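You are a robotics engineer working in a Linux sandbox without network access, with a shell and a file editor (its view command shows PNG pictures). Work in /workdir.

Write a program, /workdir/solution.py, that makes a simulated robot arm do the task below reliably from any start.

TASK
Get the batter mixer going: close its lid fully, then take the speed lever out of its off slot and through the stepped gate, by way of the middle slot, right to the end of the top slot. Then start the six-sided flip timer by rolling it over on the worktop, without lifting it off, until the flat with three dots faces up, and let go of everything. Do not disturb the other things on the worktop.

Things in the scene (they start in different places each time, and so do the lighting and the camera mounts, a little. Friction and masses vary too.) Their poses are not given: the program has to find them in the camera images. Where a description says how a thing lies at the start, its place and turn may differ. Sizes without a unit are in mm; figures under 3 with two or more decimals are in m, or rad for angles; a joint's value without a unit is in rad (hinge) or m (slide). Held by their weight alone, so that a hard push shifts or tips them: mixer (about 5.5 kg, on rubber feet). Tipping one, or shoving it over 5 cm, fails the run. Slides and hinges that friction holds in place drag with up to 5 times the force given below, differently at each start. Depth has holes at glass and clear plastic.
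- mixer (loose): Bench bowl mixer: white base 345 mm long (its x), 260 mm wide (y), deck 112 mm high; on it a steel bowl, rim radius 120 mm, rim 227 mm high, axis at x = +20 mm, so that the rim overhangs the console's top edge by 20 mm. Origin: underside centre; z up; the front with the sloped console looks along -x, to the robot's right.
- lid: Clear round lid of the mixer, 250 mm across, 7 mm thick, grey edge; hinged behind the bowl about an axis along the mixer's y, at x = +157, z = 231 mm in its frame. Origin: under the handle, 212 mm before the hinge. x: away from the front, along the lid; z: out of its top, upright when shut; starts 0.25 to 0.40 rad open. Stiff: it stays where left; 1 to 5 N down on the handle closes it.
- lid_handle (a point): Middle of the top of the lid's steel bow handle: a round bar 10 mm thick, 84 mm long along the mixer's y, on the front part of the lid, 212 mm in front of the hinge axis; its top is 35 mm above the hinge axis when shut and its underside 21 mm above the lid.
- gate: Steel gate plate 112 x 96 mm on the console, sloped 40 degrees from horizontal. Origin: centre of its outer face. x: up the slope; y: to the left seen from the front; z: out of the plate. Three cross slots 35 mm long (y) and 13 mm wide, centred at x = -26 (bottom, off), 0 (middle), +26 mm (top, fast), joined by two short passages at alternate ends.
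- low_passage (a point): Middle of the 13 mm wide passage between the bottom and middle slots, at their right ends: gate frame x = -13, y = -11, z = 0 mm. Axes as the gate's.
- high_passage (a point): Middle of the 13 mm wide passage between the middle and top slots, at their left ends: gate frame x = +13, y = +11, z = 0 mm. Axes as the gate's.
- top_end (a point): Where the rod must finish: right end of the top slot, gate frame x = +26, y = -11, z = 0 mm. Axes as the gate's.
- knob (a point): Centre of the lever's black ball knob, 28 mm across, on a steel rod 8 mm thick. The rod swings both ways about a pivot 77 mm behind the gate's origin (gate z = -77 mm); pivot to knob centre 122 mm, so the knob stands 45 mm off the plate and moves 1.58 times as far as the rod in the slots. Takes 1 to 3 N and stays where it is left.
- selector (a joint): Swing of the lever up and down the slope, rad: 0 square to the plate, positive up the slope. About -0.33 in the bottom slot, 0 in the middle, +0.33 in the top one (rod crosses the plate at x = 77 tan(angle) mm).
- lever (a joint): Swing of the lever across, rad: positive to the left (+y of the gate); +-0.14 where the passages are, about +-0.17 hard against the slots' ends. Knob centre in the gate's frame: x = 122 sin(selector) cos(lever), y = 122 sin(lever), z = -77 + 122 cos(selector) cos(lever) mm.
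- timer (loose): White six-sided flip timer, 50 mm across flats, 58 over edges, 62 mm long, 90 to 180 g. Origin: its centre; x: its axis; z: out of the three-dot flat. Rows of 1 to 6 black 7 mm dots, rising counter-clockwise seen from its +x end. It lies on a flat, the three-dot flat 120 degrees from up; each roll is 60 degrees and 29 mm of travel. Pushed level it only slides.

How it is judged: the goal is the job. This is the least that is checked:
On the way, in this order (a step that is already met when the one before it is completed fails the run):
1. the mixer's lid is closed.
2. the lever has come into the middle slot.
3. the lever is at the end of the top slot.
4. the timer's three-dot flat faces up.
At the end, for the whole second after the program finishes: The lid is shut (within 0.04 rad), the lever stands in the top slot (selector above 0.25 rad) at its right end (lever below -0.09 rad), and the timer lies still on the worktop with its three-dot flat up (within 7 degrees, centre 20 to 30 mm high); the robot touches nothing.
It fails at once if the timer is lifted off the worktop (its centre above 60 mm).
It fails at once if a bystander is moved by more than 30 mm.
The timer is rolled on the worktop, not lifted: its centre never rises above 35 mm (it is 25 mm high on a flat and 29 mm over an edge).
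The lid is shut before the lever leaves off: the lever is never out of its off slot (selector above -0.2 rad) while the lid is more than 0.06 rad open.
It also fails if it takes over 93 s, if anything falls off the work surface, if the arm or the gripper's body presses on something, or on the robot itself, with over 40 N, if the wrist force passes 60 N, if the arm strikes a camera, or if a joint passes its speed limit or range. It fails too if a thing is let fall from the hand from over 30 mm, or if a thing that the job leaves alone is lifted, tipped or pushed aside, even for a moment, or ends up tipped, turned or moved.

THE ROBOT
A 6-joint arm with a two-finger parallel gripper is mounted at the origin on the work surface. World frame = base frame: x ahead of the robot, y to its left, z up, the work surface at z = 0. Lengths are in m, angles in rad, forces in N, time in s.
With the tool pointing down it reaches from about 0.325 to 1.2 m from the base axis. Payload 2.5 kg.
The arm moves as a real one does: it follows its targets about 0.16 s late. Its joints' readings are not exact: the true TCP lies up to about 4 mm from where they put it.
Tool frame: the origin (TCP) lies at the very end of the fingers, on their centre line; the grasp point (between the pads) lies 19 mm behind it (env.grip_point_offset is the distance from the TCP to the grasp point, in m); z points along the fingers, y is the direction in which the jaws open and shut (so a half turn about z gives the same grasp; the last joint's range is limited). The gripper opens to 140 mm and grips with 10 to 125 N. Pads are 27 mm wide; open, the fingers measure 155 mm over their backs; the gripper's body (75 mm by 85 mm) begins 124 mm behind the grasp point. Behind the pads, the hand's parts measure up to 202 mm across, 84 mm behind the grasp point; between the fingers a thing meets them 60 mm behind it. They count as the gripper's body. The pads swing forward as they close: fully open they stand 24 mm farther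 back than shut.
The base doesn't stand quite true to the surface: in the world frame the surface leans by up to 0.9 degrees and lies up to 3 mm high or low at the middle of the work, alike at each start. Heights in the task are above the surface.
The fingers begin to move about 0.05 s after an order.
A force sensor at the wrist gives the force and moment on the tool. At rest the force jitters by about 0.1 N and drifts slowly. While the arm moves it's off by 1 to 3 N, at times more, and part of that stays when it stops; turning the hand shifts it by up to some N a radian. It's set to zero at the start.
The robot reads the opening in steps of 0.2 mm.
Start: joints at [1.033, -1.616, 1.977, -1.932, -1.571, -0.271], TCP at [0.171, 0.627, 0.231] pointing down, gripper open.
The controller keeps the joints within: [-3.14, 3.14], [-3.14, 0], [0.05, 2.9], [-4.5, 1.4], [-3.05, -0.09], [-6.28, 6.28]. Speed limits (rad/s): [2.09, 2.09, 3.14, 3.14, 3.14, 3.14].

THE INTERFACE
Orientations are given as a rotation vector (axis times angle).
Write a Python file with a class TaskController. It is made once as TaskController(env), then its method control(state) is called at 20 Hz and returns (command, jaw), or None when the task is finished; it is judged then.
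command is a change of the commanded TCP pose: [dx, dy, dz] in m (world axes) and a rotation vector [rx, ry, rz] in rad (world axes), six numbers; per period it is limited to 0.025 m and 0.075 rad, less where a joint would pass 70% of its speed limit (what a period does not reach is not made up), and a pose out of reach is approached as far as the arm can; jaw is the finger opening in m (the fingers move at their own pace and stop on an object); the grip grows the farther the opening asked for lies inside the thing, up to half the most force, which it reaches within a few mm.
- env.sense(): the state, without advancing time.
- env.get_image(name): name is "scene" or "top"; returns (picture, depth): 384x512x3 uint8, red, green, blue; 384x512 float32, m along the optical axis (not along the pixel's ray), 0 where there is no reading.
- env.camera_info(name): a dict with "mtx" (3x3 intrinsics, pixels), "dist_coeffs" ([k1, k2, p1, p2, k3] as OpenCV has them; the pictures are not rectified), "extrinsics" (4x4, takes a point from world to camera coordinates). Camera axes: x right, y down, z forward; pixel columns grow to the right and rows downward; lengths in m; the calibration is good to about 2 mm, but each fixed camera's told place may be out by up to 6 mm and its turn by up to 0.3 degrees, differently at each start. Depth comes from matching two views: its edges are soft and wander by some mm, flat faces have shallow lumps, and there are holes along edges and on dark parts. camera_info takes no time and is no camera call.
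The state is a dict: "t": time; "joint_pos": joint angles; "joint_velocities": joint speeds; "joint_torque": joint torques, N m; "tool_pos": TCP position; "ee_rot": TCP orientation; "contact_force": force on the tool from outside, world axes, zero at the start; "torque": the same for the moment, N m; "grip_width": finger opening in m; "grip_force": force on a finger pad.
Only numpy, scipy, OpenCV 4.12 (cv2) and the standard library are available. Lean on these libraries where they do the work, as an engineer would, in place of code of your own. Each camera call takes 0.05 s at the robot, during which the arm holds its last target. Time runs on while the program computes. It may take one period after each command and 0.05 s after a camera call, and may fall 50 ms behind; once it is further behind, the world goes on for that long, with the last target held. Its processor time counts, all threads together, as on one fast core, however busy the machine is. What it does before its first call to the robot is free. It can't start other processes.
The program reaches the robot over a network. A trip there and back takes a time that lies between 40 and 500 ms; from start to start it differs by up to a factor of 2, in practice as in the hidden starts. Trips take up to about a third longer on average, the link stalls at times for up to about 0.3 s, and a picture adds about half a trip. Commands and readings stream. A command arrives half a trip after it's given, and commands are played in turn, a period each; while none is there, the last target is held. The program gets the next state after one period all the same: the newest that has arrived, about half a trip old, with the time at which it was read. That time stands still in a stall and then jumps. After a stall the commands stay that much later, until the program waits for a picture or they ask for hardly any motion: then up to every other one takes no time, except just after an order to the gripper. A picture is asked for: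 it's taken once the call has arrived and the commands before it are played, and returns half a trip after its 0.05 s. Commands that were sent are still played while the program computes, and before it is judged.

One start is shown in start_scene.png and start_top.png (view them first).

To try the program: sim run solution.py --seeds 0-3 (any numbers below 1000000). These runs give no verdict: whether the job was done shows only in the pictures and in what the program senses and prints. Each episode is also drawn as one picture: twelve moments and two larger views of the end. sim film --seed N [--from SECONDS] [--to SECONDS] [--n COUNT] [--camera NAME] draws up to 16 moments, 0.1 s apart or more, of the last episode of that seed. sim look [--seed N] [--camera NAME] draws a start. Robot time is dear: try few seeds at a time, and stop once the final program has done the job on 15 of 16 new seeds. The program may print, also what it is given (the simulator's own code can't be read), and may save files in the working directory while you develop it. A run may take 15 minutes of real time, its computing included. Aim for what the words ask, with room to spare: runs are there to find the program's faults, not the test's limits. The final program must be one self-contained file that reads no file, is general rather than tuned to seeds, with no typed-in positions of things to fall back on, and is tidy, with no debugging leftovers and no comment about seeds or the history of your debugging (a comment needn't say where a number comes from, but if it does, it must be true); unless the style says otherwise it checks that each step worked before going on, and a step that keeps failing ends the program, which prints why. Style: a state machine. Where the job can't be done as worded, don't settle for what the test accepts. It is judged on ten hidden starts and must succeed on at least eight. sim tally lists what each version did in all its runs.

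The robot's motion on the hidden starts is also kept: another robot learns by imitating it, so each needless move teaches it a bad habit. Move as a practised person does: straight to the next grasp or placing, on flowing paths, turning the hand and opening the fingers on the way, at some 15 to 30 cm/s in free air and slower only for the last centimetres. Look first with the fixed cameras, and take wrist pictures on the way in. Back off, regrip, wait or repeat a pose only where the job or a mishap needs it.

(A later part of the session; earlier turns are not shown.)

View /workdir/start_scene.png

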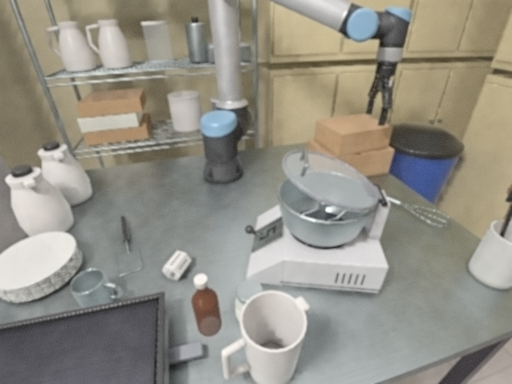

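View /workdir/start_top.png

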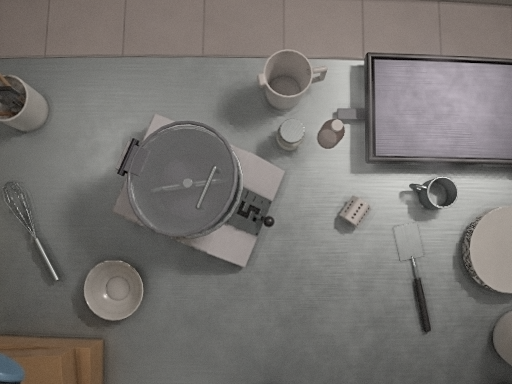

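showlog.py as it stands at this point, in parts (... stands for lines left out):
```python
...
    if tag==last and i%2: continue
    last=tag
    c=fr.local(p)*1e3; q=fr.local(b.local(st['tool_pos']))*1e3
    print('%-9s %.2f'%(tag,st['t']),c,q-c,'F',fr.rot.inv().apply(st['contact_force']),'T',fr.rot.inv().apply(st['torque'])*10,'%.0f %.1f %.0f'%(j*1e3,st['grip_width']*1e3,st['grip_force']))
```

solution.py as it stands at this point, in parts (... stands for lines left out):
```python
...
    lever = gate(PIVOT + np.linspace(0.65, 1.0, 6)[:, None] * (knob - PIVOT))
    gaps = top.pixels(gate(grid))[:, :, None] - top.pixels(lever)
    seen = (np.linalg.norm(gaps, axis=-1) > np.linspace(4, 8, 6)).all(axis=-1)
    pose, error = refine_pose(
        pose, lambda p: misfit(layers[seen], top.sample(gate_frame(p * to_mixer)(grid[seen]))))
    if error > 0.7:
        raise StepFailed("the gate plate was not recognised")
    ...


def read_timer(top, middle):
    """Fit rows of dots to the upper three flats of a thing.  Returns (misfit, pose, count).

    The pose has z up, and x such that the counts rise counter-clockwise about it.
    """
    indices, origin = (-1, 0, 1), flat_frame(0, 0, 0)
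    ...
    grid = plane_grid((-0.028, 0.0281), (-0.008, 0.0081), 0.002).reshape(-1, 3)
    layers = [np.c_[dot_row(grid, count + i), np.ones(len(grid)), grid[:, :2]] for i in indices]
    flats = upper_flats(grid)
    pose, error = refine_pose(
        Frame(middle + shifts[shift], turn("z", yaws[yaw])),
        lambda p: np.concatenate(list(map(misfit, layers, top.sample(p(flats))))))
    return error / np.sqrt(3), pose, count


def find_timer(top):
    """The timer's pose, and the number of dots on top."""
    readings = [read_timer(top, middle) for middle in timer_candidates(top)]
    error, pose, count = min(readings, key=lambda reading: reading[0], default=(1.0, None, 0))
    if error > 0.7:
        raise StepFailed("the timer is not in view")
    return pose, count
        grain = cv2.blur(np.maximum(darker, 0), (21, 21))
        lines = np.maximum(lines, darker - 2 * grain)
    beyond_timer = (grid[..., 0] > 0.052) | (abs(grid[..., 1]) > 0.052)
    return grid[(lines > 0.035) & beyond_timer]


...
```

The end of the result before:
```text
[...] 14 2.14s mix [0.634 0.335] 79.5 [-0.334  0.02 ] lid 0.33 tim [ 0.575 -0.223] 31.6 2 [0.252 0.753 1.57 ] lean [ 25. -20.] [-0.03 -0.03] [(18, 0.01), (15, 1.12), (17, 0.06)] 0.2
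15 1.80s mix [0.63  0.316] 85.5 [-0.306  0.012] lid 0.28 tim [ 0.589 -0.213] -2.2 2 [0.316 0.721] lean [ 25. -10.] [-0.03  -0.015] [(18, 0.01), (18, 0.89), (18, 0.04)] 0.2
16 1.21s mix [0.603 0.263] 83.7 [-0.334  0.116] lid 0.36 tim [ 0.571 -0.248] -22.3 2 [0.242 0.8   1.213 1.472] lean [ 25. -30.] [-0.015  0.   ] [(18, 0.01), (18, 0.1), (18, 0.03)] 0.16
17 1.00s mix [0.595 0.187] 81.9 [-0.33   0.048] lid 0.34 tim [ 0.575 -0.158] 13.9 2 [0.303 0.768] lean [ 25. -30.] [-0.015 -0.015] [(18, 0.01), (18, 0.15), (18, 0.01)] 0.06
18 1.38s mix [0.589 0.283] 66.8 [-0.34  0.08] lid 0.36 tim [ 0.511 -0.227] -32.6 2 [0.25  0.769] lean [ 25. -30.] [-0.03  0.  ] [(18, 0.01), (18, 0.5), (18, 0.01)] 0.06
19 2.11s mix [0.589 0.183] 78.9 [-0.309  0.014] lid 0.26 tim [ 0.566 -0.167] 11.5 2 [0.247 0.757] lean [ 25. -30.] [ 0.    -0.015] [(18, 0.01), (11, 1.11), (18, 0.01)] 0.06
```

```bash
cd /workdir; python3 - <<'E'
s=open('solution.py').read()
s=s.replace('''Returns (misfit, pose, count).

    The pose has''','''Returns (match, pose, count).

    The match is 1 at best.  The pose has''').replace("and x such that the counts rise counter-clockwise about it.","and the counts rise counter-clockwise about its x.")
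s=s.replace("    pose, error = refine_pose(\n        Frame(middle","    pose, _ = refine_pose(\n        Frame(middle")
s=s.replace("return error / np.sqrt(3), pose, count","return score.max() / len(indices), pose, count")
s=s.replace('''    error, pose, count = min(readings, key=lambda reading: reading[0], default=(1.0, None, 0))
    if error > 0.7:''','''    match, pose, count = max(readings, key=lambda reading: reading[0], default=(0.0, None, 0))
    if match < 0.5:''')
s=s.replace('''    return grid[(lines > 0.035) & beyond_timer]''','''    labels, _ = ndimage.label((lines > 0.03) & beyond_timer, np.ones((3, 3)))
    return grid[(labels > 0) & (np.bincount(labels.ravel())[labels] >= 40)]''')
open('solution.py','w').write(s)
E
cat > devtail.py <<'E'

import pickle as _p, time as _t
_Base=TaskController
class TaskController(_Base):
    def __init__(s,env):
        super().__init__(env); s.log=[]; s.snaps=[]; s.ev=[]; s.env=env
        for cam in (s.top,s.scene):
            def snap(cam=cam,o=cam.snap):
                o(); s.snaps.append((cam.name,cam.shade,cam.depth,cam.pose.pos,cam.pose.rot,cam.depth_scale,cam.mtx,cam.dist))
            cam.snap=snap
    def enter(s,st):
        r=lambda x:np.round(np.array(x)*1e3,1)
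        msg='%.2f %s'%(s.reading['t'],st.name)
        if s.state is State.LOOK and s.mixer is not None:
            msg+=' lever %s lid %.3f rolls %s leans %s slide %s mixer %s %.1f timer %s'%(find_lever(s.top,s.mixer).round(3),s.lid_opening,s.rolls_left,np.degrees([s.off_lean or 0,s.roll_lean or 0]).round(),s.slide,r(s.mixer.pos[:2]),s.mixer.rot.as_rotvec(degrees=True)[2],[(round(float(a),2),r(b.pos[:2]).tolist(),round(float(b.rot.as_rotvec(degrees=True)[2]),1),c) for a,b,c in (read_timer(s.top,m) for m in timer_candidates(s.top))])
        if st in(State.SHIFT_LEVER,): msg+=' felt %s'%r(s.mixer.rot.inv().apply(s.felt))
        if st is not State.ROLL_TIMER: print(msg)
        super().enter(st)
    def control(s,st):
        out=super().control(st)
        if out is None:
            _p.dump((s.log,s.snaps),open('/workdir/logs/%.0f_%.0f.pkl'%(s.log[0][-1].get('m')[0][0]*1e3,s.log[0][-1].get('m')[0][1]*1e3),'wb'))
        else:
            f=lambda x:None if x is None else (x.pos,x.rot)
            s.log.append((s.state.name,st,f(s.target),f(s.tool),s.jaw,s.force,dict(m=f(s.mixer),felt=s.felt,lane=f(s.lane),lean=s.roll_lean)))
        return out
E
mkdir -p logs; cat > dev.sh <<'E'
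cat solution.py devtail.py > dev.py; sim run dev.py --seeds $1
E
cat > showlog.py <<'E'
import pickle,sys,glob,os
from solution import *
np.set_printoptions(precision=1,suppress=True,linewidth=200,sign=' ',floatmode='fixed')
f=sys.argv[1]; log,snaps=pickle.load(open(f,'rb')); want=sys.argv[2].split(','); n=int(sys.argv[3])
for i,(tag,st,tg,tl,j,F,x) in enumerate(log):
    if tag not in want or i%n: continue
    m=Frame(*x['m']).moved(x['felt']);tg=Frame(*tg);tl=Frame(*tl)
    fr,d=(m,0) if 'LID' in tag else (Frame(*x['lane']),TIMER_DEPTH) if 'TIMER' in tag else (gate_frame(m),KNOB_DEPTH)
    c=fr.local(tg.backed(d).pos)*1e3;q=fr.local(tl.backed(d).pos)*1e3
    print('%-6s %.2f'%(tag[:6],st['t']),c,q,'F',fr.rot.inv().apply(F),'%.0f %.1f %.0f'%(j*1e3,st['grip_width']*1e3,st['grip_force']))
E
bash dev.sh 0-0; ls logs
```

```text
seed 0: ran (27.96 s, 0.39 s of it while the program computed)
  peaks (forces smoothed over 0.04 s; joint_speed as a share of its limit): {'wrist_N': 33.48, 'joint_speed': 0.44}
  printed:
    0.00 CLOSE_LID lever [-0.32   0.082] lid 0.369 rolls 2 leans [ 25. -30.] slide [0. 0. 0.] mixer [580.6 283.6] 65.2 timer [(0.93, [494.4, -137.7], 34.3, 5)]
    5.57 GRIP_KNOB
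    8.87 SHIFT_LEVER felt [-0.  -0.9 -0.3]
    14.32 REACH_TIMER
    20.56 REGRIP_TIMER
    25.37 WITHDRAW
    26.17 LOOK
    Done: the lid is shut, the lever is at the end of the top slot, three dots are up.
    26.17 DONE lever [ 0.328 -0.164] lid -0.003 rolls 0 leans [ 25. -30.] slide [0. 0. 0.] mixer [580.4 283.9] 65.5 timer [(0.91, [527.7, -187.9], 34.5, 3)]
seed 0 drawn, picture: /workdir/pics/film_22_0.png
1 run
581_284.pkl
```

View /workdir/pics/film_22_0.png

```bash
cd /workdir; python3 showlog.py logs/581_284.pkl CLOSE_LID,GRIP_KNOB,SHIFT_LEVER,REACH_TIMER,ROLL_TIMER,REGRIP_TIMER,WITHDRAW 2
```

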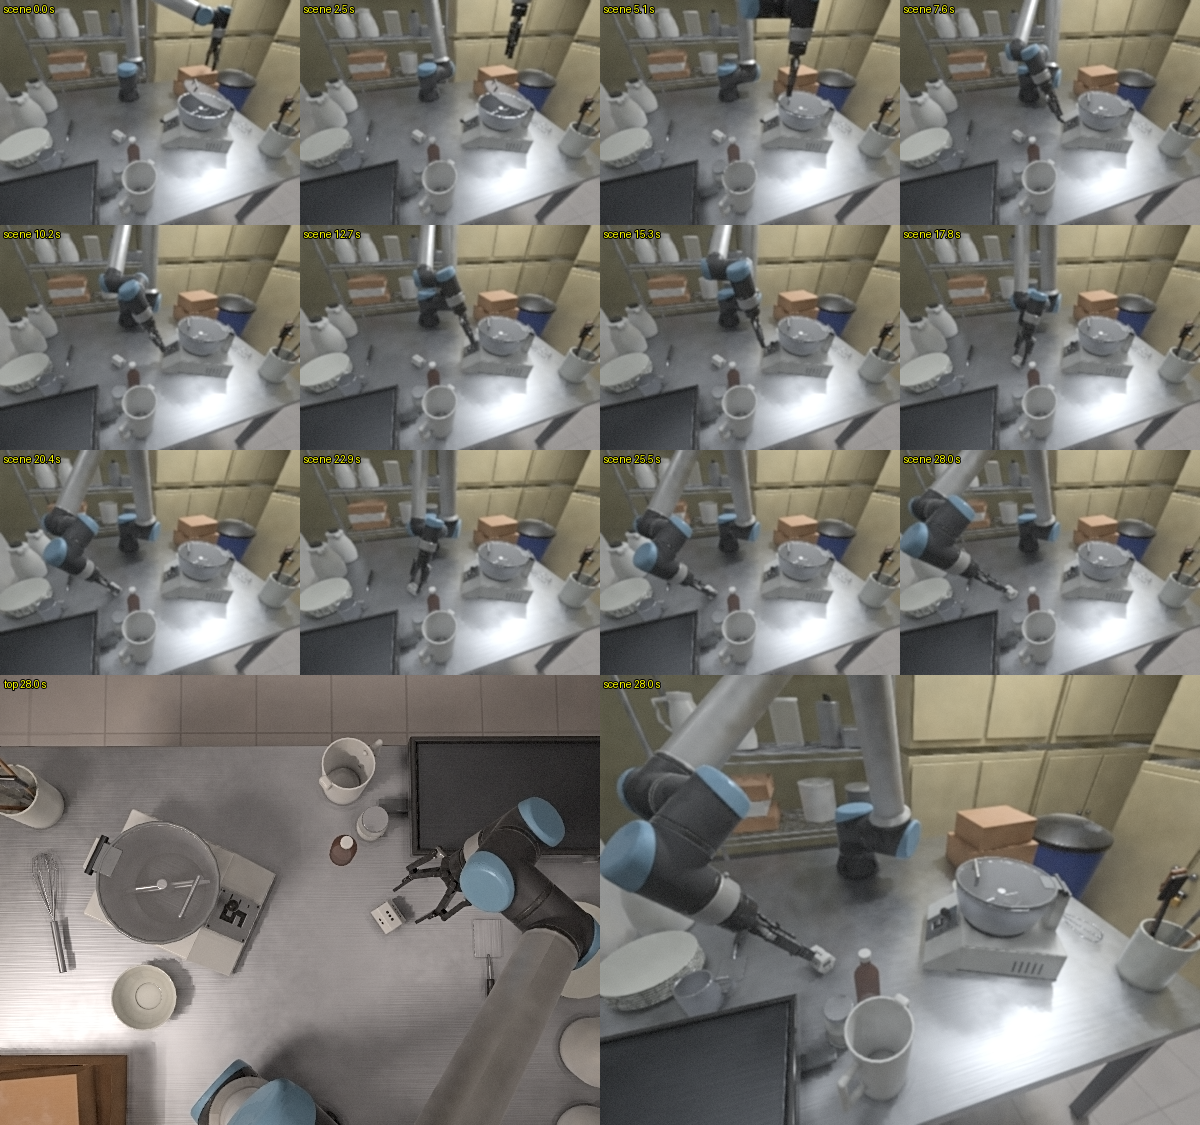

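```text
CLOSE_ 0.00 [ 141.8  516.0  227.7] [ 141.8  516.0  226.9] F [ 0.0  0.0  0.0] 140 139.9 0
CLOSE_ 0.57 [ 141.8  516.0  233.7] [ 141.8  516.0  227.0] F [-0.2 -0.0 -0.2] 140 139.9 0
CLOSE_ 0.68 [ 141.8  516.0  245.7] [ 141.7  516.0  227.7] F [-0.0  0.4 -0.6] 140 139.9 0
CLOSE_ 0.77 [ 141.8  516.0  263.7] [ 141.6  516.0  231.2] F [-0.3  0.8 -0.5] 140 139.9 0
CLOSE_ 0.87 [ 141.8  516.0  287.6] [ 141.7  515.9  239.1] F [-0.3  0.1 -1.0] 140 139.9 0
CLOSE_ 0.97 [ 141.8  516.0  310.7] [ 141.7  515.9  250.8] F [-0.6  0.5 -2.0] 140 139.9 0
CLOSE_ 1.07 [ 140.8  512.8  328.0] [ 141.8  515.9  270.8] F [ 0.5  0.7 -0.8] 139 139.9 0
CLOSE_ 1.17 [ 137.9  504.2  342.9] [ 142.1  515.9  291.2] F [ 0.2  0.2 -0.3] 137 139.7 0
CLOSE_ 1.27 [ 132.8  488.8  356.8] [ 141.9  514.7  311.8] F [ 0.3  1.1  0.3] 134 138.7 0
CLOSE_ 1.37 [ 125.3  466.3  368.8] [ 140.2  509.9  329.1] F [ 1.5  1.8 -0.6] 128 136.1 0
CLOSE_ 1.47 [ 116.9  441.1  377.3] [ 136.8  499.7  344.3] F [ 0.5  1.4 -0.2] 123 132.1 0
CLOSE_ 1.57 [ 108.3  415.3  383.5] [ 131.3  482.9  357.9] F [ 0.3  1.7  0.0] 117 126.7 0
CLOSE_ 1.67 [  99.6  389.2  387.8] [ 124.1  461.0  369.0] F [ 0.2  0.3  0.2] 110 120.8 0
CLOSE_ 1.77 [  90.9  362.9  390.8] [ 116.1  436.6  377.4] F [ 1.1  1.0 -0.6] 104 114.8 0
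CLOSE_ 1.88 [  82.1  336.5  393.0] [ 106.9  408.9  383.9] F [ 0.2 -0.1 -0.1] 98 108.2 0
CLOSE_ 1.97 [  73.3  310.1  394.3] [  98.9  385.1  387.8] F [ 0.0 -0.7 -0.3] 92 102.5 0
CLOSE_ 2.07 [  64.5  283.6  395.1] [  90.2  358.8  390.9] F [-0.4 -0.1 -0.7] 86 96.5 0
CLOSE_ 2.17 [  55.7  257.2  395.4] [  80.7  330.3  393.1] F [-0.2  1.0 -0.1] 80 89.7 0
CLOSE_ 2.27 [  46.9  230.7  395.3] [  72.6  306.1  394.3] F [ 0.4  0.6  0.5] 74 84.1 0
CLOSE_ 2.38 [  38.1  204.3  395.1] [  63.1  277.5  395.0] F [-0.4  0.9 -0.0] 67 77.3 0
CLOSE_ 2.47 [  29.2  177.8  394.7] [  55.1  253.3  395.3] F [ 0.4  0.2 -0.1] 61 71.8 0
CLOSE_ 2.56 [  20.4  151.4  394.1] [  47.0  229.1  395.2] F [ 0.1  0.1  0.3] 55 66.7 0
CLOSE_ 2.67 [  11.6  124.9  393.3] [  37.4  200.4  395.0] F [ 0.4  0.2 -0.5] 49 59.4 0
CLOSE_ 2.77 [   2.8   98.5  392.1] [  28.7  174.0  394.6] F [ 1.6 -0.1 -1.1] 43 53.5 0
CLOSE_ 2.87 [ -5.9  72.1 390.3] [  19.9  147.6  394.0] F [-0.5 -0.4  0.1] 37 47.3 0
CLOSE_ 2.97 [-14.5  46.5 387.9] [  11.1  121.2  393.0] F [ 0.8 -0.1  0.3] 31 41.1 0
CLOSE_ 3.07 [-21.4  25.6 384.8] [   2.3   94.8  391.7] F [ 0.4  0.1  0.2] 26 34.9 0
CLOSE_ 3.16 [-26.4  10.5 381.0] [ -5.7  70.8 390.0] F [-0.1 -0.1 -0.6] 22 30.0 0
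CLOSE_ 3.27 [-29.3   1.9 376.3] [-14.4  44.9 387.3] F [-0.2 -1.0  0.7] 20 24.7 0
CLOSE_ 3.37 [-29.9   0.0 369.8] [-21.1  25.4 384.0] F [-1.0 -1.3 -0.1] 20 21.7 0
CLOSE_ 3.47 [-29.9   0.0 357.8] [-25.9  11.6 380.1] F [-0.0 -0.7  0.2] 20 20.2 0
CLOSE_ 3.57 [-29.9   0.0 346.2] [-28.5   4.0 374.9] F [-0.8 -1.1  0.4] 20 20.0 0
CLOSE_ 3.67 [-31.5  -0.0 338.4] [-29.4   1.1 366.6] F [-0.1 -0.1  0.4] 20 20.0 0
CLOSE_ 3.77 [-34.5  -0.0 331.0] [-29.8   0.2 354.8] F [-0.3 -0.6 -0.0] 20 20.0 0
CLOSE_ 3.87 [-37.9  -0.0 323.7] [-30.5   0.1 345.9] F [ 0.5 -0.2 -0.7] 20 20.0 0
CLOSE_ 3.97 [-41.1  -0.0 316.4] [-32.5  -0.1 337.8] F [-4.2  0.3  3.6] 20 20.0 2
CLOSE_ 4.07 [-43.9   0.0 308.9] [-35.4  -0.2 330.4] F [-3.5 -0.1  4.1] 20 20.0 2
CLOSE_ 4.17 [-46.5  -0.0 301.4] [-38.5  -0.2 323.0] F [-3.4 -0.4  2.9] 20 20.0 2
CLOSE_ 4.27 [-48.8  -0.0 293.7] [-41.5  -0.2 315.6] F [-3.2 -1.0  2.7] 20 20.0 1
CLOSE_ 4.38 [-50.8   0.0 286.0] [-44.5  -0.3 307.5] F [-1.9 -0.3  2.4] 20 20.0 1
CLOSE_ 4.47 [-52.6   0.0 278.2] [-46.8  -0.2 300.5] F [-1.8 -0.9  1.9] 20 20.0 1
CLOSE_ 4.57 [-54.1   0.0 271.6] [-49.0  -0.3 292.9] F [-1.4 -1.4  1.6] 20 20.0 1
CLOSE_ 4.67 [-54.4   0.0 270.2] [-51.2  -0.2 284.4] F [-1.7 -1.2  1.6] 20 20.0 1
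CLOSE_ 4.77 [-54.4   0.0 270.2] [-52.7  -0.2 277.7] F [-1.4 -1.2  0.9] 20 20.0 1
CLOSE_ 4.87 [-54.4   0.0 269.9] [-53.8  -0.1 272.9] F [-0.2 -1.4  0.4] 20 20.0 1
CLOSE_ 4.97 [-54.4   0.0 268.7] [-54.2  -0.1 271.1] F [ 0.5 -1.0  0.7] 20 20.0 1
CLOSE_ 5.08 [-54.4   0.0 267.5] [-54.2  -0.1 270.5] F [-0.1 -1.0  0.9] 20 20.0 1
CLOSE_ 5.17 [-54.4   0.0 266.7] [-54.3  -0.1 269.7] F [-1.4 -0.7  1.2] 20 20.0 1
CLOSE_ 5.27 [-54.4   0.0 265.6] [-54.4  -0.2 268.6] F [-1.5 -1.1  1.4] 20 20.0 1
CLOSE_ 5.37 [-54.4   0.0 264.6] [-54.4  -0.1 267.6] F [-1.1 -0.6  1.3] 20 20.0 1
CLOSE_ 5.47 [-54.4   0.0 263.7] [-54.4  -0.1 266.6] F [-1.2 -0.3  1.4] 20 20.0 1
GRIP_K 5.57 [ 187.4    0.0  111.9] [188.6  -0.2 113.3] F [ 2.5  0.9  7.7] 20 20.0 4
GRIP_K 5.67 [ 191.2    0.0  116.4] [188.4  -0.4 113.0] F [  6.7   5.0  17.7] 20 20.0 9
GRIP_K 5.77 [ 196.2    0.0  122.5] [188.4  -0.5 112.9] F [  6.7   6.4  19.3] 20 20.0 10
GRIP_K 5.86 [ 196.1    0.3  128.0] [189.0  -0.1 113.9] F [-0.5 -0.4 -1.1] 21 20.0 0
GRIP_K 5.97 [ 190.6    1.2  135.8] [ 192.5    0.1  118.1] F [ 0.7 -0.6  0.2] 22 20.2 0
GRIP_K 6.07 [ 180.2    2.4  145.3] [ 195.1    0.1  123.3] F [ 1.5 -0.2 -0.9] 25 21.3 0
GRIP_K 6.17 [ 165.1    4.1  156.5] [ 193.6    0.5  129.7] F [ 1.3 -0.2 -0.3] 29 23.2 0
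GRIP_K 6.27 [ 146.8    6.1  168.5] [ 187.3    1.3  137.9] F [ 0.7  0.3 -0.3] 33 26.2 0
GRIP_K 6.37 [ 127.6    8.1  179.1] [ 176.2    2.6  147.9] F [ 0.9 -0.2 -0.4] 37 30.0 0
GRIP_K 6.47 [ 106.6    9.9  185.6] [ 160.8    4.3  159.3] F [ 0.3  0.3  0.5] 41 34.3 0
GRIP_K 6.57 [  87.0   11.3  186.2] [ 142.9    6.3  170.6] F [-0.3  0.2  1.1] 44 38.3 0
GRIP_K 6.67 [  68.7   12.4  181.5] [ 123.4    8.3  179.8] F [ 0.4 -1.1  1.0] 46 42.0 0
GRIP_K 6.78 [  50.8   13.0  171.6] [ 101.8   10.2  184.7] F [-0.2  0.1  1.6] 47 44.7 0
GRIP_K 6.87 [  32.7   13.4  155.8] [  84.3   11.3  184.0] F [ 0.9  0.1  2.0] 48 46.4 0
GRIP_K 6.97 [  14.9   13.4  134.8] [  66.0   12.1  178.4] F [ 0.2 -0.1  1.7] 48 47.5 0
GRIP_K 7.07 [ -0.9  13.2 114.8] [  48.0   12.4  167.3] F [ 0.3  0.2  2.1] 48 47.9 0
GRIP_K 7.17 [-13.9  13.0  96.8] [  30.1   12.4  150.8] F [ 2.0  0.1  1.4] 48 47.9 0
GRIP_K 7.27 [-24.0  12.6  80.8] [  13.1   12.4  131.6] F [ 0.7  0.6  0.4] 48 47.9 0
GRIP_K 7.38 [-30.8  12.0  67.1] [ -3.1  12.4 111.0] F [ 0.3 -0.6  0.2] 48 47.9 0
GRIP_K 7.47 [-34.3  11.2  55.4] [-14.5  12.3  95.1] F [ 0.4  0.1  0.0] 48 47.9 0
GRIP_K 7.57 [-37.2  10.4  44.6] [-23.9  12.0  79.6] F [-0.1 -0.4 -0.3] 48 47.9 0
GRIP_K 7.67 [-38.7  10.0  38.9] [-30.6  11.5  65.1] F [-0.1  0.5  0.5] 48 47.9 0
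GRIP_K 7.77 [-38.9  10.0  38.2] [-34.2  10.8  54.4] F [ 0.5 -0.0 -0.0] 48 47.9 0
GRIP_K 7.87 [-38.9  10.0  38.2] [-37.0  10.5  45.3] F [ 0.7 -0.4 -0.0] 48 47.9 0
GRIP_K 7.97 [-38.9  10.0  38.2] [-38.4  10.3  40.5] F [ 0.2 -0.1  0.4] 48 47.9 0
GRIP_K 8.07 [-38.9  10.0  38.2] [-38.8  10.2  38.9] F [ 0.8 -0.2  0.5] 48 47.9 0
GRIP_K 8.17 [-38.9  10.0  38.2] [-38.9  10.1  38.4] F [ 0.0  0.0  0.0] 46 47.9 0
GRIP_K 8.27 [-38.9  10.0  38.2] [-38.9  10.0  38.2] F [ 0.1  0.1  0.1] 42 47.9 0
GRIP_K 8.38 [-38.9  10.0  38.2] [-38.9  10.0  38.2] F [-0.2 -0.1  0.0] 38 44.3 0
GRIP_K 8.47 [-38.9  10.0  38.2] [-38.9  10.0  38.2] F [ 0.0  0.1  0.4] 34 40.7 0
GRIP_K 8.57 [-38.9  10.0  38.2] [-38.9  10.0  38.2] F [ 0.1 -0.0  0.2] 30 36.6 0
GRIP_K 8.67 [-38.9  10.0  38.2] [-38.9  10.0  38.2] F [-0.1 -0.0  0.3] 26 32.8 0
GRIP_K 8.78 [-38.9  10.0  38.2] [-38.9  10.0  38.2] F [-0.6 -2.2  1.4] 25 28.5 1
SHIFT_ 8.87 [-38.9  10.7  38.1] [-38.9  10.5  38.4] F [-1.3 -2.1  3.5] 25 26.0 21
SHIFT_ 8.96 [-39.0   9.5  38.2] [-38.9  10.4  38.5] F [-0.9 -2.1  3.0] 25 26.0 23
SHIFT_ 9.06 [-39.0   7.2  38.4] [-38.9  10.4  38.4] F [-1.2 -1.5  3.5] 25 26.0 23
SHIFT_ 9.17 [-39.1   3.6  38.6] [-39.0   9.9  38.4] F [-1.6 -0.3  5.0] 25 26.0 24
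SHIFT_ 9.27 [-39.1  -0.8  38.7] [-39.1   8.7  38.4] F [-1.5  2.9  7.3] 25 25.8 24
SHIFT_ 9.37 [-39.1  -5.2  38.7] [-39.3   6.4  38.5] F [-2.0  4.5  8.4] 25 25.8 24
SHIFT_ 9.45 [-39.0  -9.6  38.6] [-39.3   3.4  38.6] F [-1.5  4.4  8.3] 25 25.8 24
SHIFT_ 9.57 [-38.2 -13.0  38.6] [-39.3  -1.4  38.7] F [-1.1  4.0  6.4] 25 25.8 24
SHIFT_ 9.68 [-36.6 -15.3  38.9] [-39.2  -6.0  38.7] F [-0.7  3.2  4.9] 25 25.8 24
SHIFT_ 9.77 [-34.2 -16.8  39.4] [-38.8  -9.6  38.6] F [-0.8  4.0  2.5] 25 25.8 23
SHIFT_ 9.87 [-30.6 -17.4  40.3] [-37.9 -12.6  38.6] F [-3.1  3.5  0.2] 25 25.8 23
SHIFT_ 9.97 [-26.4 -17.4  41.3] [-36.3 -14.8  38.9] F [-3.8  3.8  0.1] 25 25.8 23
SHIFT_ 10.07 [-22.0 -17.4  42.2] [-33.6 -16.1  39.5] F [-3.2  3.0 -0.4] 25 25.8 23
SHIFT_ 10.17 [-17.7 -17.4  42.9] [-30.1 -16.7  40.3] F [-3.3  3.4 -0.7] 25 25.8 23
SHIFT_ 10.27 [-13.3 -17.4  43.5] [-26.1 -16.8  41.2] F [-4.0  3.4 -0.4] 25 25.8 23
SHIFT_ 10.37 [ -8.9 -17.3  43.9] [-21.8 -16.8  42.0] F [-4.0  4.0  0.2] 25 25.8 23
SHIFT_ 10.47 [ -5.2 -16.8  44.2] [-17.5 -16.7  42.7] F [-3.1  4.2 -0.3] 25 25.8 23
SHIFT_ 10.57 [ -2.7 -15.4  44.5] [-13.2 -16.7  43.2] F [-3.6  4.4  0.4] 25 25.8 23
SHIFT_ 10.67 [ -1.0 -13.1  44.7] [ -9.1 -16.5  43.6] F [-2.9  3.7 -0.3] 25 25.8 23
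SHIFT_ 10.77 [-0.2 -9.8 45.1] [ -5.7 -15.8  43.9] F [-3.3  2.9 -2.2] 25 25.8 23
SHIFT_ 10.88 [-0.1 -5.4 45.3] [ -3.0 -14.2  44.3] F [-3.4 -1.1 -5.9] 25 25.8 23
SHIFT_ 10.97 [-0.1 -0.9 45.3] [ -1.4 -11.9  44.6] F [-3.2 -3.9 -9.5] 25 25.8 23
SHIFT_ 11.07 [-0.2  3.5 45.2] [-0.7 -8.7 44.9] F [-3.3 -4.1 -8.9] 25 25.8 23
SHIFT_ 11.17 [-0.2  8.0 44.9] [-0.5 -4.6 45.1] F [-3.6 -3.5 -7.0] 25 25.8 23
SHIFT_ 11.27 [  0.2  11.9  44.5] [-0.4 -0.4 45.2] F [-3.2 -3.8 -4.6] 25 25.8 23
SHIFT_ 11.37 [  1.4  14.6  44.2] [-0.4  4.0 45.0] F [-3.4 -4.1 -2.5] 25 25.8 23
SHIFT_ 11.47 [  3.4  16.4  43.9] [-0.2  8.2 44.8] F [-4.0 -3.8 -1.6] 25 25.8 23
SHIFT_ 11.57 [  6.5  17.4  43.6] [  0.4  11.7  44.5] F [-3.4 -4.0 -1.1] 25 25.8 23
SHIFT_ 11.67 [ 10.8  17.5  43.3] [  1.8  14.3  44.2] F [-3.7 -4.4 -0.4] 25 25.8 23
SHIFT_ 11.78 [ 15.1  17.5  42.8] [  4.4  16.1  44.0] F [-3.4 -4.5  0.2] 25 25.8 23
SHIFT_ 11.87 [ 19.5  17.5  42.1] [  7.4  16.8  43.7] F [-3.9 -4.0  0.1] 25 25.8 23
SHIFT_ 11.96 [ 23.8  17.5  41.3] [ 11.1  17.1  43.4] F [-3.5 -5.2 -0.3] 25 25.8 23
SHIFT_ 12.07 [ 28.1  17.5  40.4] [ 15.7  17.1  42.9] F [-3.5 -4.9  0.3] 25 25.8 23
SHIFT_ 12.17 [ 32.2  17.2  39.4] [ 20.0  17.1  42.2] F [-3.7 -4.0  0.8] 25 25.8 24
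SHIFT_ 12.27 [ 35.1  16.2  38.7] [ 24.4  17.1  41.4] F [-3.2 -3.0  1.7] 25 25.8 24
SHIFT_ 12.37 [ 37.1  14.3  38.3] [ 28.6  17.0  40.5] F [-2.6 -3.1  1.9] 25 25.8 24
SHIFT_ 12.46 [ 38.3  11.5  38.2] [ 31.9  16.6  39.6] F [-2.3 -1.3  2.7] 25 25.8 24
SHIFT_ 12.57 [ 38.7   7.4  38.4] [ 34.9  15.5  38.8] F [-1.2  2.2  4.9] 25 25.8 24
SHIFT_ 12.67 [ 38.8   3.0  38.7] [ 36.7  13.7  38.4] F [-1.2  6.0  8.7] 25 25.8 24
SHIFT_ 12.77 [38.8 -1.4 38.8] [ 37.9  10.6  38.3] F [-0.3  5.8  8.8] 25 25.8 24
SHIFT_ 12.87 [38.8 -5.9 38.8] [ 38.4   6.7  38.4] F [-1.0  5.5  7.9] 25 25.8 24
SHIFT_ 12.97 [ 38.7 -10.3  38.6] [ 38.5   2.5  38.6] F [-0.8  4.4  6.9] 25 25.8 24
SHIFT_ 13.07 [ 38.5 -13.8  38.3] [38.5 -1.9 38.6] F [-0.8  4.2  4.4] 25 25.8 24
SHIFT_ 13.17 [ 38.4 -16.1  38.0] [38.5 -6.2 38.5] F [-1.6  4.7  3.4] 25 25.8 24
SHIFT_ 13.27 [ 38.4 -17.3  37.9] [ 38.3 -10.2  38.3] F [-2.1  4.3  1.3] 25 25.8 24
SHIFT_ 13.37 [ 38.4 -17.3  37.9] [ 38.2 -13.4  38.1] F [-1.8  3.9  0.4] 25 25.8 24
SHIFT_ 13.47 [ 38.4 -18.5  37.9] [ 38.1 -15.5  37.8] F [-1.9  4.3  0.0] 25 25.8 24
SHIFT_ 13.57 [ 38.4 -19.7  37.9] [ 38.1 -16.5  37.7] F [-1.7  4.4  0.6] 25 25.8 24
SHIFT_ 13.67 [ 38.4 -20.3  37.9] [ 38.1 -17.2  37.7] F [-1.7  4.6  0.4] 25 25.8 24
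SHIFT_ 13.77 [ 38.4 -21.2  37.9] [ 38.0 -18.0  37.6] F [-1.4  5.6  0.3] 25 25.8 24
SHIFT_ 13.87 [ 38.4 -21.9  37.9] [ 38.0 -18.8  37.5] F [-1.2  7.0  0.3] 25 25.8 24
SHIFT_ 13.96 [ 38.4 -22.6  37.9] [ 37.9 -19.4  37.5] F [-0.9  7.7  1.2] 25 25.8 24
SHIFT_ 14.06 [ 38.4 -23.3  37.9] [ 37.9 -20.2  37.4] F [-1.0  8.1 -0.6] 25 25.8 24
SHIFT_ 14.17 [ 38.4 -23.7  37.9] [ 37.9 -20.8  37.4] F [-0.5  8.4  0.7] 48 25.8 24
SHIFT_ 14.27 [ 38.4 -23.7  37.9] [ 37.9 -21.4  37.3] F [-0.4 11.9  2.3] 48 25.8 24
REACH_ 14.37 [-217.9  217.9  101.0] [-219.8  218.3   97.9] F [ 0.2 -0.1  0.4] 48 39.8 0
REACH_ 14.46 [-214.9  215.4  109.0] [-219.1  218.7   98.3] F [ 0.4 -0.3 -0.1] 48 47.9 0
REACH_ 14.56 [-212.0  213.0  116.5] [-218.7  218.4   99.1] F [-0.0 -0.4 -0.7] 48 47.9 0
REACH_ 14.67 [-208.5  209.7  120.0] [-217.0  216.9  103.5] F [-0.4  0.2 -0.4] 48 47.9 0
REACH_ 14.77 [-202.7  203.6  121.4] [-214.3  214.9  110.4] F [-0.2  0.3  0.8] 49 48.1 0
REACH_ 14.87 [-194.8  195.0  121.1] [-211.2  212.3  116.0] F [ 0.1 -0.5 -0.4] 50 48.6 0
REACH_ 14.97 [-184.8  184.2  119.0] [-206.9  208.0  119.3] F [-0.3 -0.4  0.5] 52 49.4 0
REACH_ 15.07 [-173.9  172.1  115.8] [-200.1  200.8  120.5] F [-0.5 -0.2  0.6] 53 50.7 0
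REACH_ 15.17 [-163.3  160.2  112.0] [-192.6  192.7  119.9] F [-1.3 -0.2  0.2] 55 52.2 0
REACH_ 15.27 [-152.7  148.3  107.7] [-182.8  181.9  117.8] F [-0.3 -0.2 -0.3] 57 53.9 0
REACH_ 15.37 [-142.3  136.5  103.2] [-172.4  170.4  114.6] F [ 0.3 -0.4 -0.5] 58 55.6 0
REACH_ 15.47 [-132.0  124.7   98.4] [-161.9  158.6  110.8] F [-0.6 -0.5 -0.5] 60 57.3 0
REACH_ 15.57 [-121.7  112.9   93.5] [-151.4  146.7  106.6] F [ 0.1 -0.2 -0.4] 62 59.0 0
REACH_ 15.67 [-111.5  101.1   88.3] [-140.9  134.9  102.0] F [-0.0  0.1 -1.0] 64 60.7 0
REACH_ 15.77 [-101.2   89.3   83.0] [-130.5  123.2   97.3] F [-0.4 -0.6 -0.8] 65 62.4 0
REACH_ 15.87 [-91.2  77.9  77.7] [-120.2  111.4   92.3] F [-1.0  0.3 -1.3] 67 64.1 0
REACH_ 15.97 [-81.5  66.9  72.3] [-109.9   99.7   87.1] F [-1.1 -0.4 -1.5] 68 65.8 0
REACH_ 16.07 [-72.1  56.4  67.0] [-99.7  88.0  81.8] F [-0.2 -0.7 -0.9] 70 67.5 0
REACH_ 16.17 [-63.0  46.3  61.6] [-89.7  76.8  76.5] F [-0.6 -1.3 -1.3] 71 69.0 0
REACH_ 16.27 [-54.2  36.9  56.2] [-80.0  65.9  71.1] F [-0.2 -1.1 -1.5] 73 70.5 0
REACH_ 16.37 [-45.8  28.0  50.7] [-70.6  55.5  65.8] F [-0.1 -2.0 -1.6] 74 71.8 0
REACH_ 16.40 [-37.7  19.7  45.2] [-67.5  52.1  64.0] F [-0.9 -2.6 -1.2] 75 72.0 0
REACH_ 16.57 [-29.9  12.3  39.3] [-53.0  36.3  55.0] F [-1.2 -2.0 -2.0] 76 74.1 0
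REACH_ 16.67 [-22.5   5.8  33.1] [-45.3  28.3  50.1] F [-1.1 -1.5 -1.2] 77 75.2 0
REACH_ 16.77 [-16.0   1.3  26.5] [-36.8  19.9  44.2] F [-1.0 -2.0 -1.5] 78 76.5 0
REACH_ 16.87 [-11.6   0.0  20.0] [-29.8  13.2  38.9] F [ 0.0 -1.8 -1.6] 78 77.1 0
REACH_ 16.97 [-6.0  0.0 10.3] [-22.7   6.9  32.6] F [-0.7 -2.8 -1.9] 78 77.7 0
REACH_ 17.07 [-1.5 -0.0  2.6] [-16.8   2.7  26.3] F [-0.3 -2.7 -1.8] 78 78.0 0
REACH_ 17.17 [ 0.0  0.0  0.0] [-11.5   1.0  19.1] F [-1.0 -2.2 -1.5] 78 78.0 0
ROLL_T 17.27 [ 0.0  0.0  0.0] [-6.3  0.4 10.7] F [-0.0 -2.1 -2.3] 78 78.0 0
ROLL_T 17.37 [ 0.0  0.0  0.0] [-2.6  0.1  4.3] F [ 0.1 -2.1 -2.8] 78 78.0 0
ROLL_T 17.47 [ 0.0  0.0  0.0] [-0.9 -0.0  1.3] F [ 0.1 -2.5 -2.6] 78 78.0 0
ROLL_T 17.57 [ 0.0  0.0  0.0] [-0.3 -0.0  0.4] F [-0.4  0.1 -0.3] 70 78.0 0
ROLL_T 17.66 [ 0.0  0.0  0.0] [-0.1 -0.0  0.1] F [-0.4 -0.2  0.1] 62 78.0 0
ROLL_T 17.77 [ 0.0  0.0  0.0] [-0.0 -0.0  0.0] F [-0.5 -0.2  0.1] 59 70.1 0
ROLL_T 17.87 [ 0.0  0.0  0.0] [ 0.0  0.0  0.0] F [-0.1 -0.8  0.3] 59 62.2 0
ROLL_T 17.97 [ 0.1 -0.0 -0.4] [ 0.2  0.1  0.3] F [-1.2 -0.1  4.7] 59 60.7 46
ROLL_T 18.07 [ 0.6 -0.0 -0.1] [ 0.2  0.1  0.3] F [-1.5  0.1  5.2] 59 60.7 46
ROLL_T 18.17 [ 1.3 -0.0  0.3] [ 0.4  0.1  0.2] F [-2.2  0.3  7.8] 59 60.7 47
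ROLL_T 18.27 [ 2.4 -0.0  0.7] [ 0.6  0.2  0.2] F [-3.2 -0.6 10.5] 59 60.7 47
ROLL_T 18.37 [ 3.7  0.0  1.1] [ 1.2  0.2  0.4] F [-3.5 -1.2 13.4] 59 60.7 47
ROLL_T 18.38 [ 5.4  0.0  1.6] [ 1.3  0.2  0.4] F [-3.9 -0.6 13.7] 59 60.7 47
ROLL_T 18.57 [ 7.2 -0.0  2.1] [ 3.4  0.4  1.3] F [-3.9 -0.7 14.2] 59 60.7 47
ROLL_T 18.67 [ 9.0 -0.0  2.4] [ 4.6  0.5  1.6] F [-6.7 -1.9 22.4] 59 60.7 48
ROLL_T 18.77 [10.8 -0.0  2.7] [ 6.4  0.7  2.1] F [-6.0 -1.8 26.2] 59 60.7 48
ROLL_T 18.87 [ 12.6   0.0   2.9] [ 8.5  0.8  2.7] F [-6.8 -2.3 29.2] 59 60.7 48
ROLL_T 18.97 [14.4 -0.0  3.1] [ 10.5   0.9   3.2] F [-5.8 -1.9 29.9] 59 60.7 48
ROLL_T 19.07 [16.3 -0.0  3.2] [ 12.5   0.9   3.7] F [-6.0 -2.6 32.7] 59 60.7 49
ROLL_T 19.17 [ 18.1   0.0   3.1] [ 14.2   0.9   3.9] F [-3.6 -1.1 30.1] 59 60.7 49
ROLL_T 19.27 [ 19.9   0.0   3.0] [ 16.2   0.9   4.2] F [-0.8 -0.3 26.7] 59 60.7 48
ROLL_T 19.37 [21.7 -0.0  2.8] [ 17.9   0.8   4.3] F [  1.5   0.4  24.3] 59 60.7 48
ROLL_T 19.47 [23.5 -0.0  2.5] [ 19.8   0.8   4.3] F [  3.0   1.1  23.6] 59 60.7 48
ROLL_T 19.57 [ 25.2   0.0   2.1] [ 21.6   0.8   4.2] F [  4.5   1.7  22.8] 59 60.7 48
ROLL_T 19.67 [26.5 -0.0  1.6] [ 23.3   0.7   3.9] F [  4.0   1.6  22.4] 59 60.7 48
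ROLL_T 19.77 [ 27.6   0.0   1.2] [ 24.9   0.7   3.6] F [  4.1   1.3  23.0] 59 60.7 48
ROLL_T 19.88 [28.3 -0.0  0.9] [ 26.5   0.6   3.1] F [  3.9   0.6  21.7] 59 60.7 48
ROLL_T 19.97 [ 28.8   0.0   0.7] [ 27.6   0.5   2.6] F [  4.1   1.1  21.5] 59 60.7 48
ROLL_T 20.07 [ 28.9   0.0   0.6] [ 28.6   0.5   2.2] F [  3.5   1.6  20.0] 59 60.7 48
ROLL_T 20.17 [ 28.9   0.0   0.6] [ 29.3   0.4   1.8] F [  3.3   0.8  20.3] 59 60.7 47
ROLL_T 20.27 [ 28.9   0.0   0.6] [ 29.8   0.4   1.6] F [  3.6   0.5  21.2] 59 60.7 48
ROLL_T 20.37 [-2.1  0.0  0.6] [-0.9  0.4  1.5] F [ 3.6 -0.2 22.2] 72 60.7 48
ROLL_T 20.47 [-2.1  0.0  0.6] [-0.8  0.4  1.5] F [  3.4   0.2  21.8] 72 60.7 48
REGRIP 20.56 [-2.1 -0.0  0.6] [-1.4  0.2  1.1] F [-0.4  0.6  2.6] 72 70.1 0
REGRIP 20.67 [-2.0  0.0  0.7] [-2.0  0.0  0.6] F [-0.4  0.8  2.6] 72 72.0 0
REGRIP 20.76 [-1.9 -0.0  0.9] [-2.1  0.0  0.6] F [-0.1  0.7  2.6] 72 72.0 0
REGRIP 20.87 [-1.7  0.0  1.2] [-2.0  0.0  0.6] F [ 0.1  0.4  2.5] 72 72.0 0
REGRIP 20.96 [-1.6  0.0  1.4] [-1.9 -0.0  0.6] F [ 0.4  0.6  2.8] 72 72.0 0
REGRIP 21.06 [-1.4  0.0  1.6] [-1.7 -0.0  0.7] F [ 0.4 -0.1  2.4] 72 72.0 0
REGRIP 21.17 [-1.2  0.0  1.8] [-1.4 -0.0  0.8] F [ 0.2  0.6  2.9] 72 72.0 0
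REGRIP 21.27 [-1.1  0.0  1.8] [-1.2 -0.0  0.8] F [ 0.1  0.8  2.7] 72 72.0 0
REGRIP 21.37 [-0.9  0.0  1.7] [-1.0  0.0  0.8] F [-0.6  0.3  2.8] 72 72.0 0
REGRIP 21.48 [-0.8  0.0  1.5] [-0.8  0.1  0.7] F [-0.4  0.2  2.6] 72 72.0 0
REGRIP 21.56 [-0.6  0.0  1.2] [-0.5  0.1  0.6] F [-0.8  0.2  1.3] 72 72.0 0
REGRIP 21.67 [-0.4  0.0  0.9] [-0.2  0.2  0.3] F [-0.8  0.7  1.4] 72 72.0 0
REGRIP 21.77 [-0.3  0.0  0.5] [ 0.2  0.3 -0.1] F [-1.0  0.9  1.6] 72 72.0 0
REGRIP 21.87 [-0.1  0.0  0.2] [ 0.4  0.4 -0.5] F [-0.7  0.4  2.4] 72 72.0 0
REGRIP 21.97 [-0.0  0.0  0.1] [ 0.4  0.3 -0.8] F [-1.7  0.1  1.0] 72 72.0 0
REGRIP 22.07 [ 0.0  0.0  0.0] [ 0.2  0.3 -0.9] F [-0.5  0.6  1.4] 72 72.0 0
ROLL_T 22.15 [ 0.0  0.0  0.0] [ 0.1  0.2 -0.8] F [-1.0  0.5  0.3] 72 72.0 0
ROLL_T 22.15 [ 0.0  0.0  0.0] [ 0.1  0.2 -0.8] F [-1.0  0.5  0.3] 72 72.0 0
ROLL_T 22.37 [ 0.0  0.0  0.0] [-0.2  0.0 -0.3] F [-0.0  0.0  0.0] 68 72.0 0
ROLL_T 22.46 [ 0.0  0.0  0.0] [-0.1 -0.0 -0.2] F [ 0.3 -0.0  0.0] 60 72.0 0
ROLL_T 22.57 [ 0.0  0.0  0.0] [-0.0  0.0 -0.1] F [ 0.9 -0.2 -0.0] 59 68.6 0
ROLL_T 22.67 [ 0.0  0.0 -0.4] [ 0.1  0.0  0.1] F [ 1.4 -0.3  2.8] 59 61.1 28
ROLL_T 22.76 [ 0.3 -0.0 -0.3] [ 0.2  0.1  0.2] F [-0.2 -0.5  3.8] 59 60.7 47
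ROLL_T 22.87 [ 0.9  0.0  0.0] [ 0.2  0.1  0.2] F [-0.7 -0.2  5.4] 59 60.7 47
ROLL_T 22.97 [ 1.8 -0.0  0.4] [ 0.4  0.1  0.1] F [-1.0 -1.2  8.0] 59 60.7 47
ROLL_T 23.07 [ 3.0 -0.0  0.9] [ 0.8  0.1  0.2] F [-2.1 -1.9 10.9] 59 60.7 48
ROLL_T 23.18 [ 4.5 -0.0  1.3] [ 1.5  0.2  0.5] F [-3.5 -2.1 11.8] 59 60.7 48
ROLL_T 23.27 [ 6.3  0.0  1.6] [ 2.5  0.3  0.8] F [-3.6 -2.2 14.5] 59 60.7 48
ROLL_T 23.37 [ 8.1  0.0  1.9] [ 4.0  0.5  1.2] F [-4.7 -1.9 19.1] 59 60.7 48
ROLL_T 23.48 [ 9.9 -0.0  2.1] [ 6.1  0.6  1.8] F [-5.2 -2.6 23.4] 59 60.7 49
ROLL_T 23.57 [ 11.7   0.0   2.3] [ 8.1  0.7  2.3] F [-6.4 -2.8 28.2] 59 60.7 49
ROLL_T 23.67 [ 13.5   0.0   2.5] [ 9.9  0.8  2.7] F [-8.1 -3.8 31.0] 59 60.7 49
ROLL_T 23.77 [15.4 -0.0  2.5] [ 11.8   0.8   3.1] F [-8.1 -3.1 33.7] 59 60.7 49
ROLL_T 23.87 [17.2 -0.0  2.4] [ 13.6   0.8   3.3] F [-5.5 -2.6 30.9] 59 60.7 49
ROLL_T 23.98 [ 19.0   0.0   2.3] [ 15.5   0.8   3.5] F [-2.3 -1.5 28.4] 59 60.7 49
ROLL_T 24.06 [20.8 -0.0  2.0] [ 17.1   0.8   3.5] F [-1.6 -1.0 26.6] 59 60.7 49
ROLL_T 24.06 [22.6 -0.0  1.5] [ 17.1   0.8   3.5] F [-1.6 -1.0 26.6] 59 60.7 49
ROLL_T 24.06 [ 24.4   0.0   1.0] [ 17.1   0.8   3.5] F [-1.6 -1.0 26.6] 59 60.7 49
ROLL_T 24.36 [25.9 -0.0  0.8] [ 21.6   0.7   3.4] F [  3.0   2.2  20.2] 59 60.7 48
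ROLL_T 24.47 [ 27.1   0.0   0.4] [ 22.1   0.6   3.2] F [  3.8   0.3  19.6] 59 60.7 48
ROLL_T 24.50 [28.0 -0.0  0.0] [ 22.5   0.6   3.1] F [  4.3   0.3  19.8] 59 60.7 48
ROLL_T 24.67 [28.6  0.0 -0.3] [ 25.2   0.6   2.4] F [  3.1   0.0  23.9] 59 60.7 49
ROLL_T 24.77 [28.9 -0.0 -0.5] [ 26.8   0.6   1.9] F [  4.8   0.9  19.8] 59 60.7 48
ROLL_T 24.87 [28.9 -0.0 -0.5] [ 27.9   0.5   1.4] F [  4.2   0.8  18.7] 59 60.7 48
ROLL_T 24.97 [28.9 -0.0 -0.5] [ 28.8   0.4   1.0] F [  3.8   0.5  18.3] 59 60.7 48
ROLL_T 25.07 [28.9 -0.0 -0.5] [ 29.5   0.4   0.6] F [  4.0   0.5  19.7] 59 60.7 48
ROLL_T 25.17 [28.9 -0.0 -0.5] [ 29.9   0.4   0.5] F [  4.1   0.2  20.0] 59 60.7 48
ROLL_T 25.27 [-1.5 -0.0 -0.5] [-0.3  0.4  0.4] F [ 4.1 -0.4 20.2] 78 60.7 48
WITHDR 25.37 [-277.8 -152.4  174.7] [-277.9 -152.8  174.7] F [ 0.8 -0.1  2.2] 78 68.6 0
WITHDR 25.47 [-275.8 -154.8  179.4] [-278.0 -152.1  174.2] F [ 1.0 -0.5  1.9] 78 78.0 0
WITHDR 25.57 [-271.7 -159.6  188.7] [-277.8 -152.3  174.6] F [ 0.4 -0.4  1.6] 78 78.0 0
WITHDR 25.66 [-265.6 -166.9  202.7] [-276.7 -153.5  177.1] F [ 0.8  0.4  1.1] 78 78.0 0
WITHDR 25.77 [-258.0 -175.9  220.2] [-273.6 -157.2  184.2] F [ 1.3  0.3  1.7] 78 78.0 0
WITHDR 25.78 [-252.0 -183.2  234.2] [-272.9 -158.0  185.8] F [ 0.9  0.4  1.0] 78 78.0 0
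WITHDR 25.78 [-247.9 -188.0  243.5] [-272.9 -158.0  185.8] F [ 0.9  0.4  1.0] 78 78.0 0
WITHDR 26.07 [-245.9 -190.4  248.1] [-262.5 -170.9  210.1] F [ 0.6  0.4  1.5] 78 78.0 0
```

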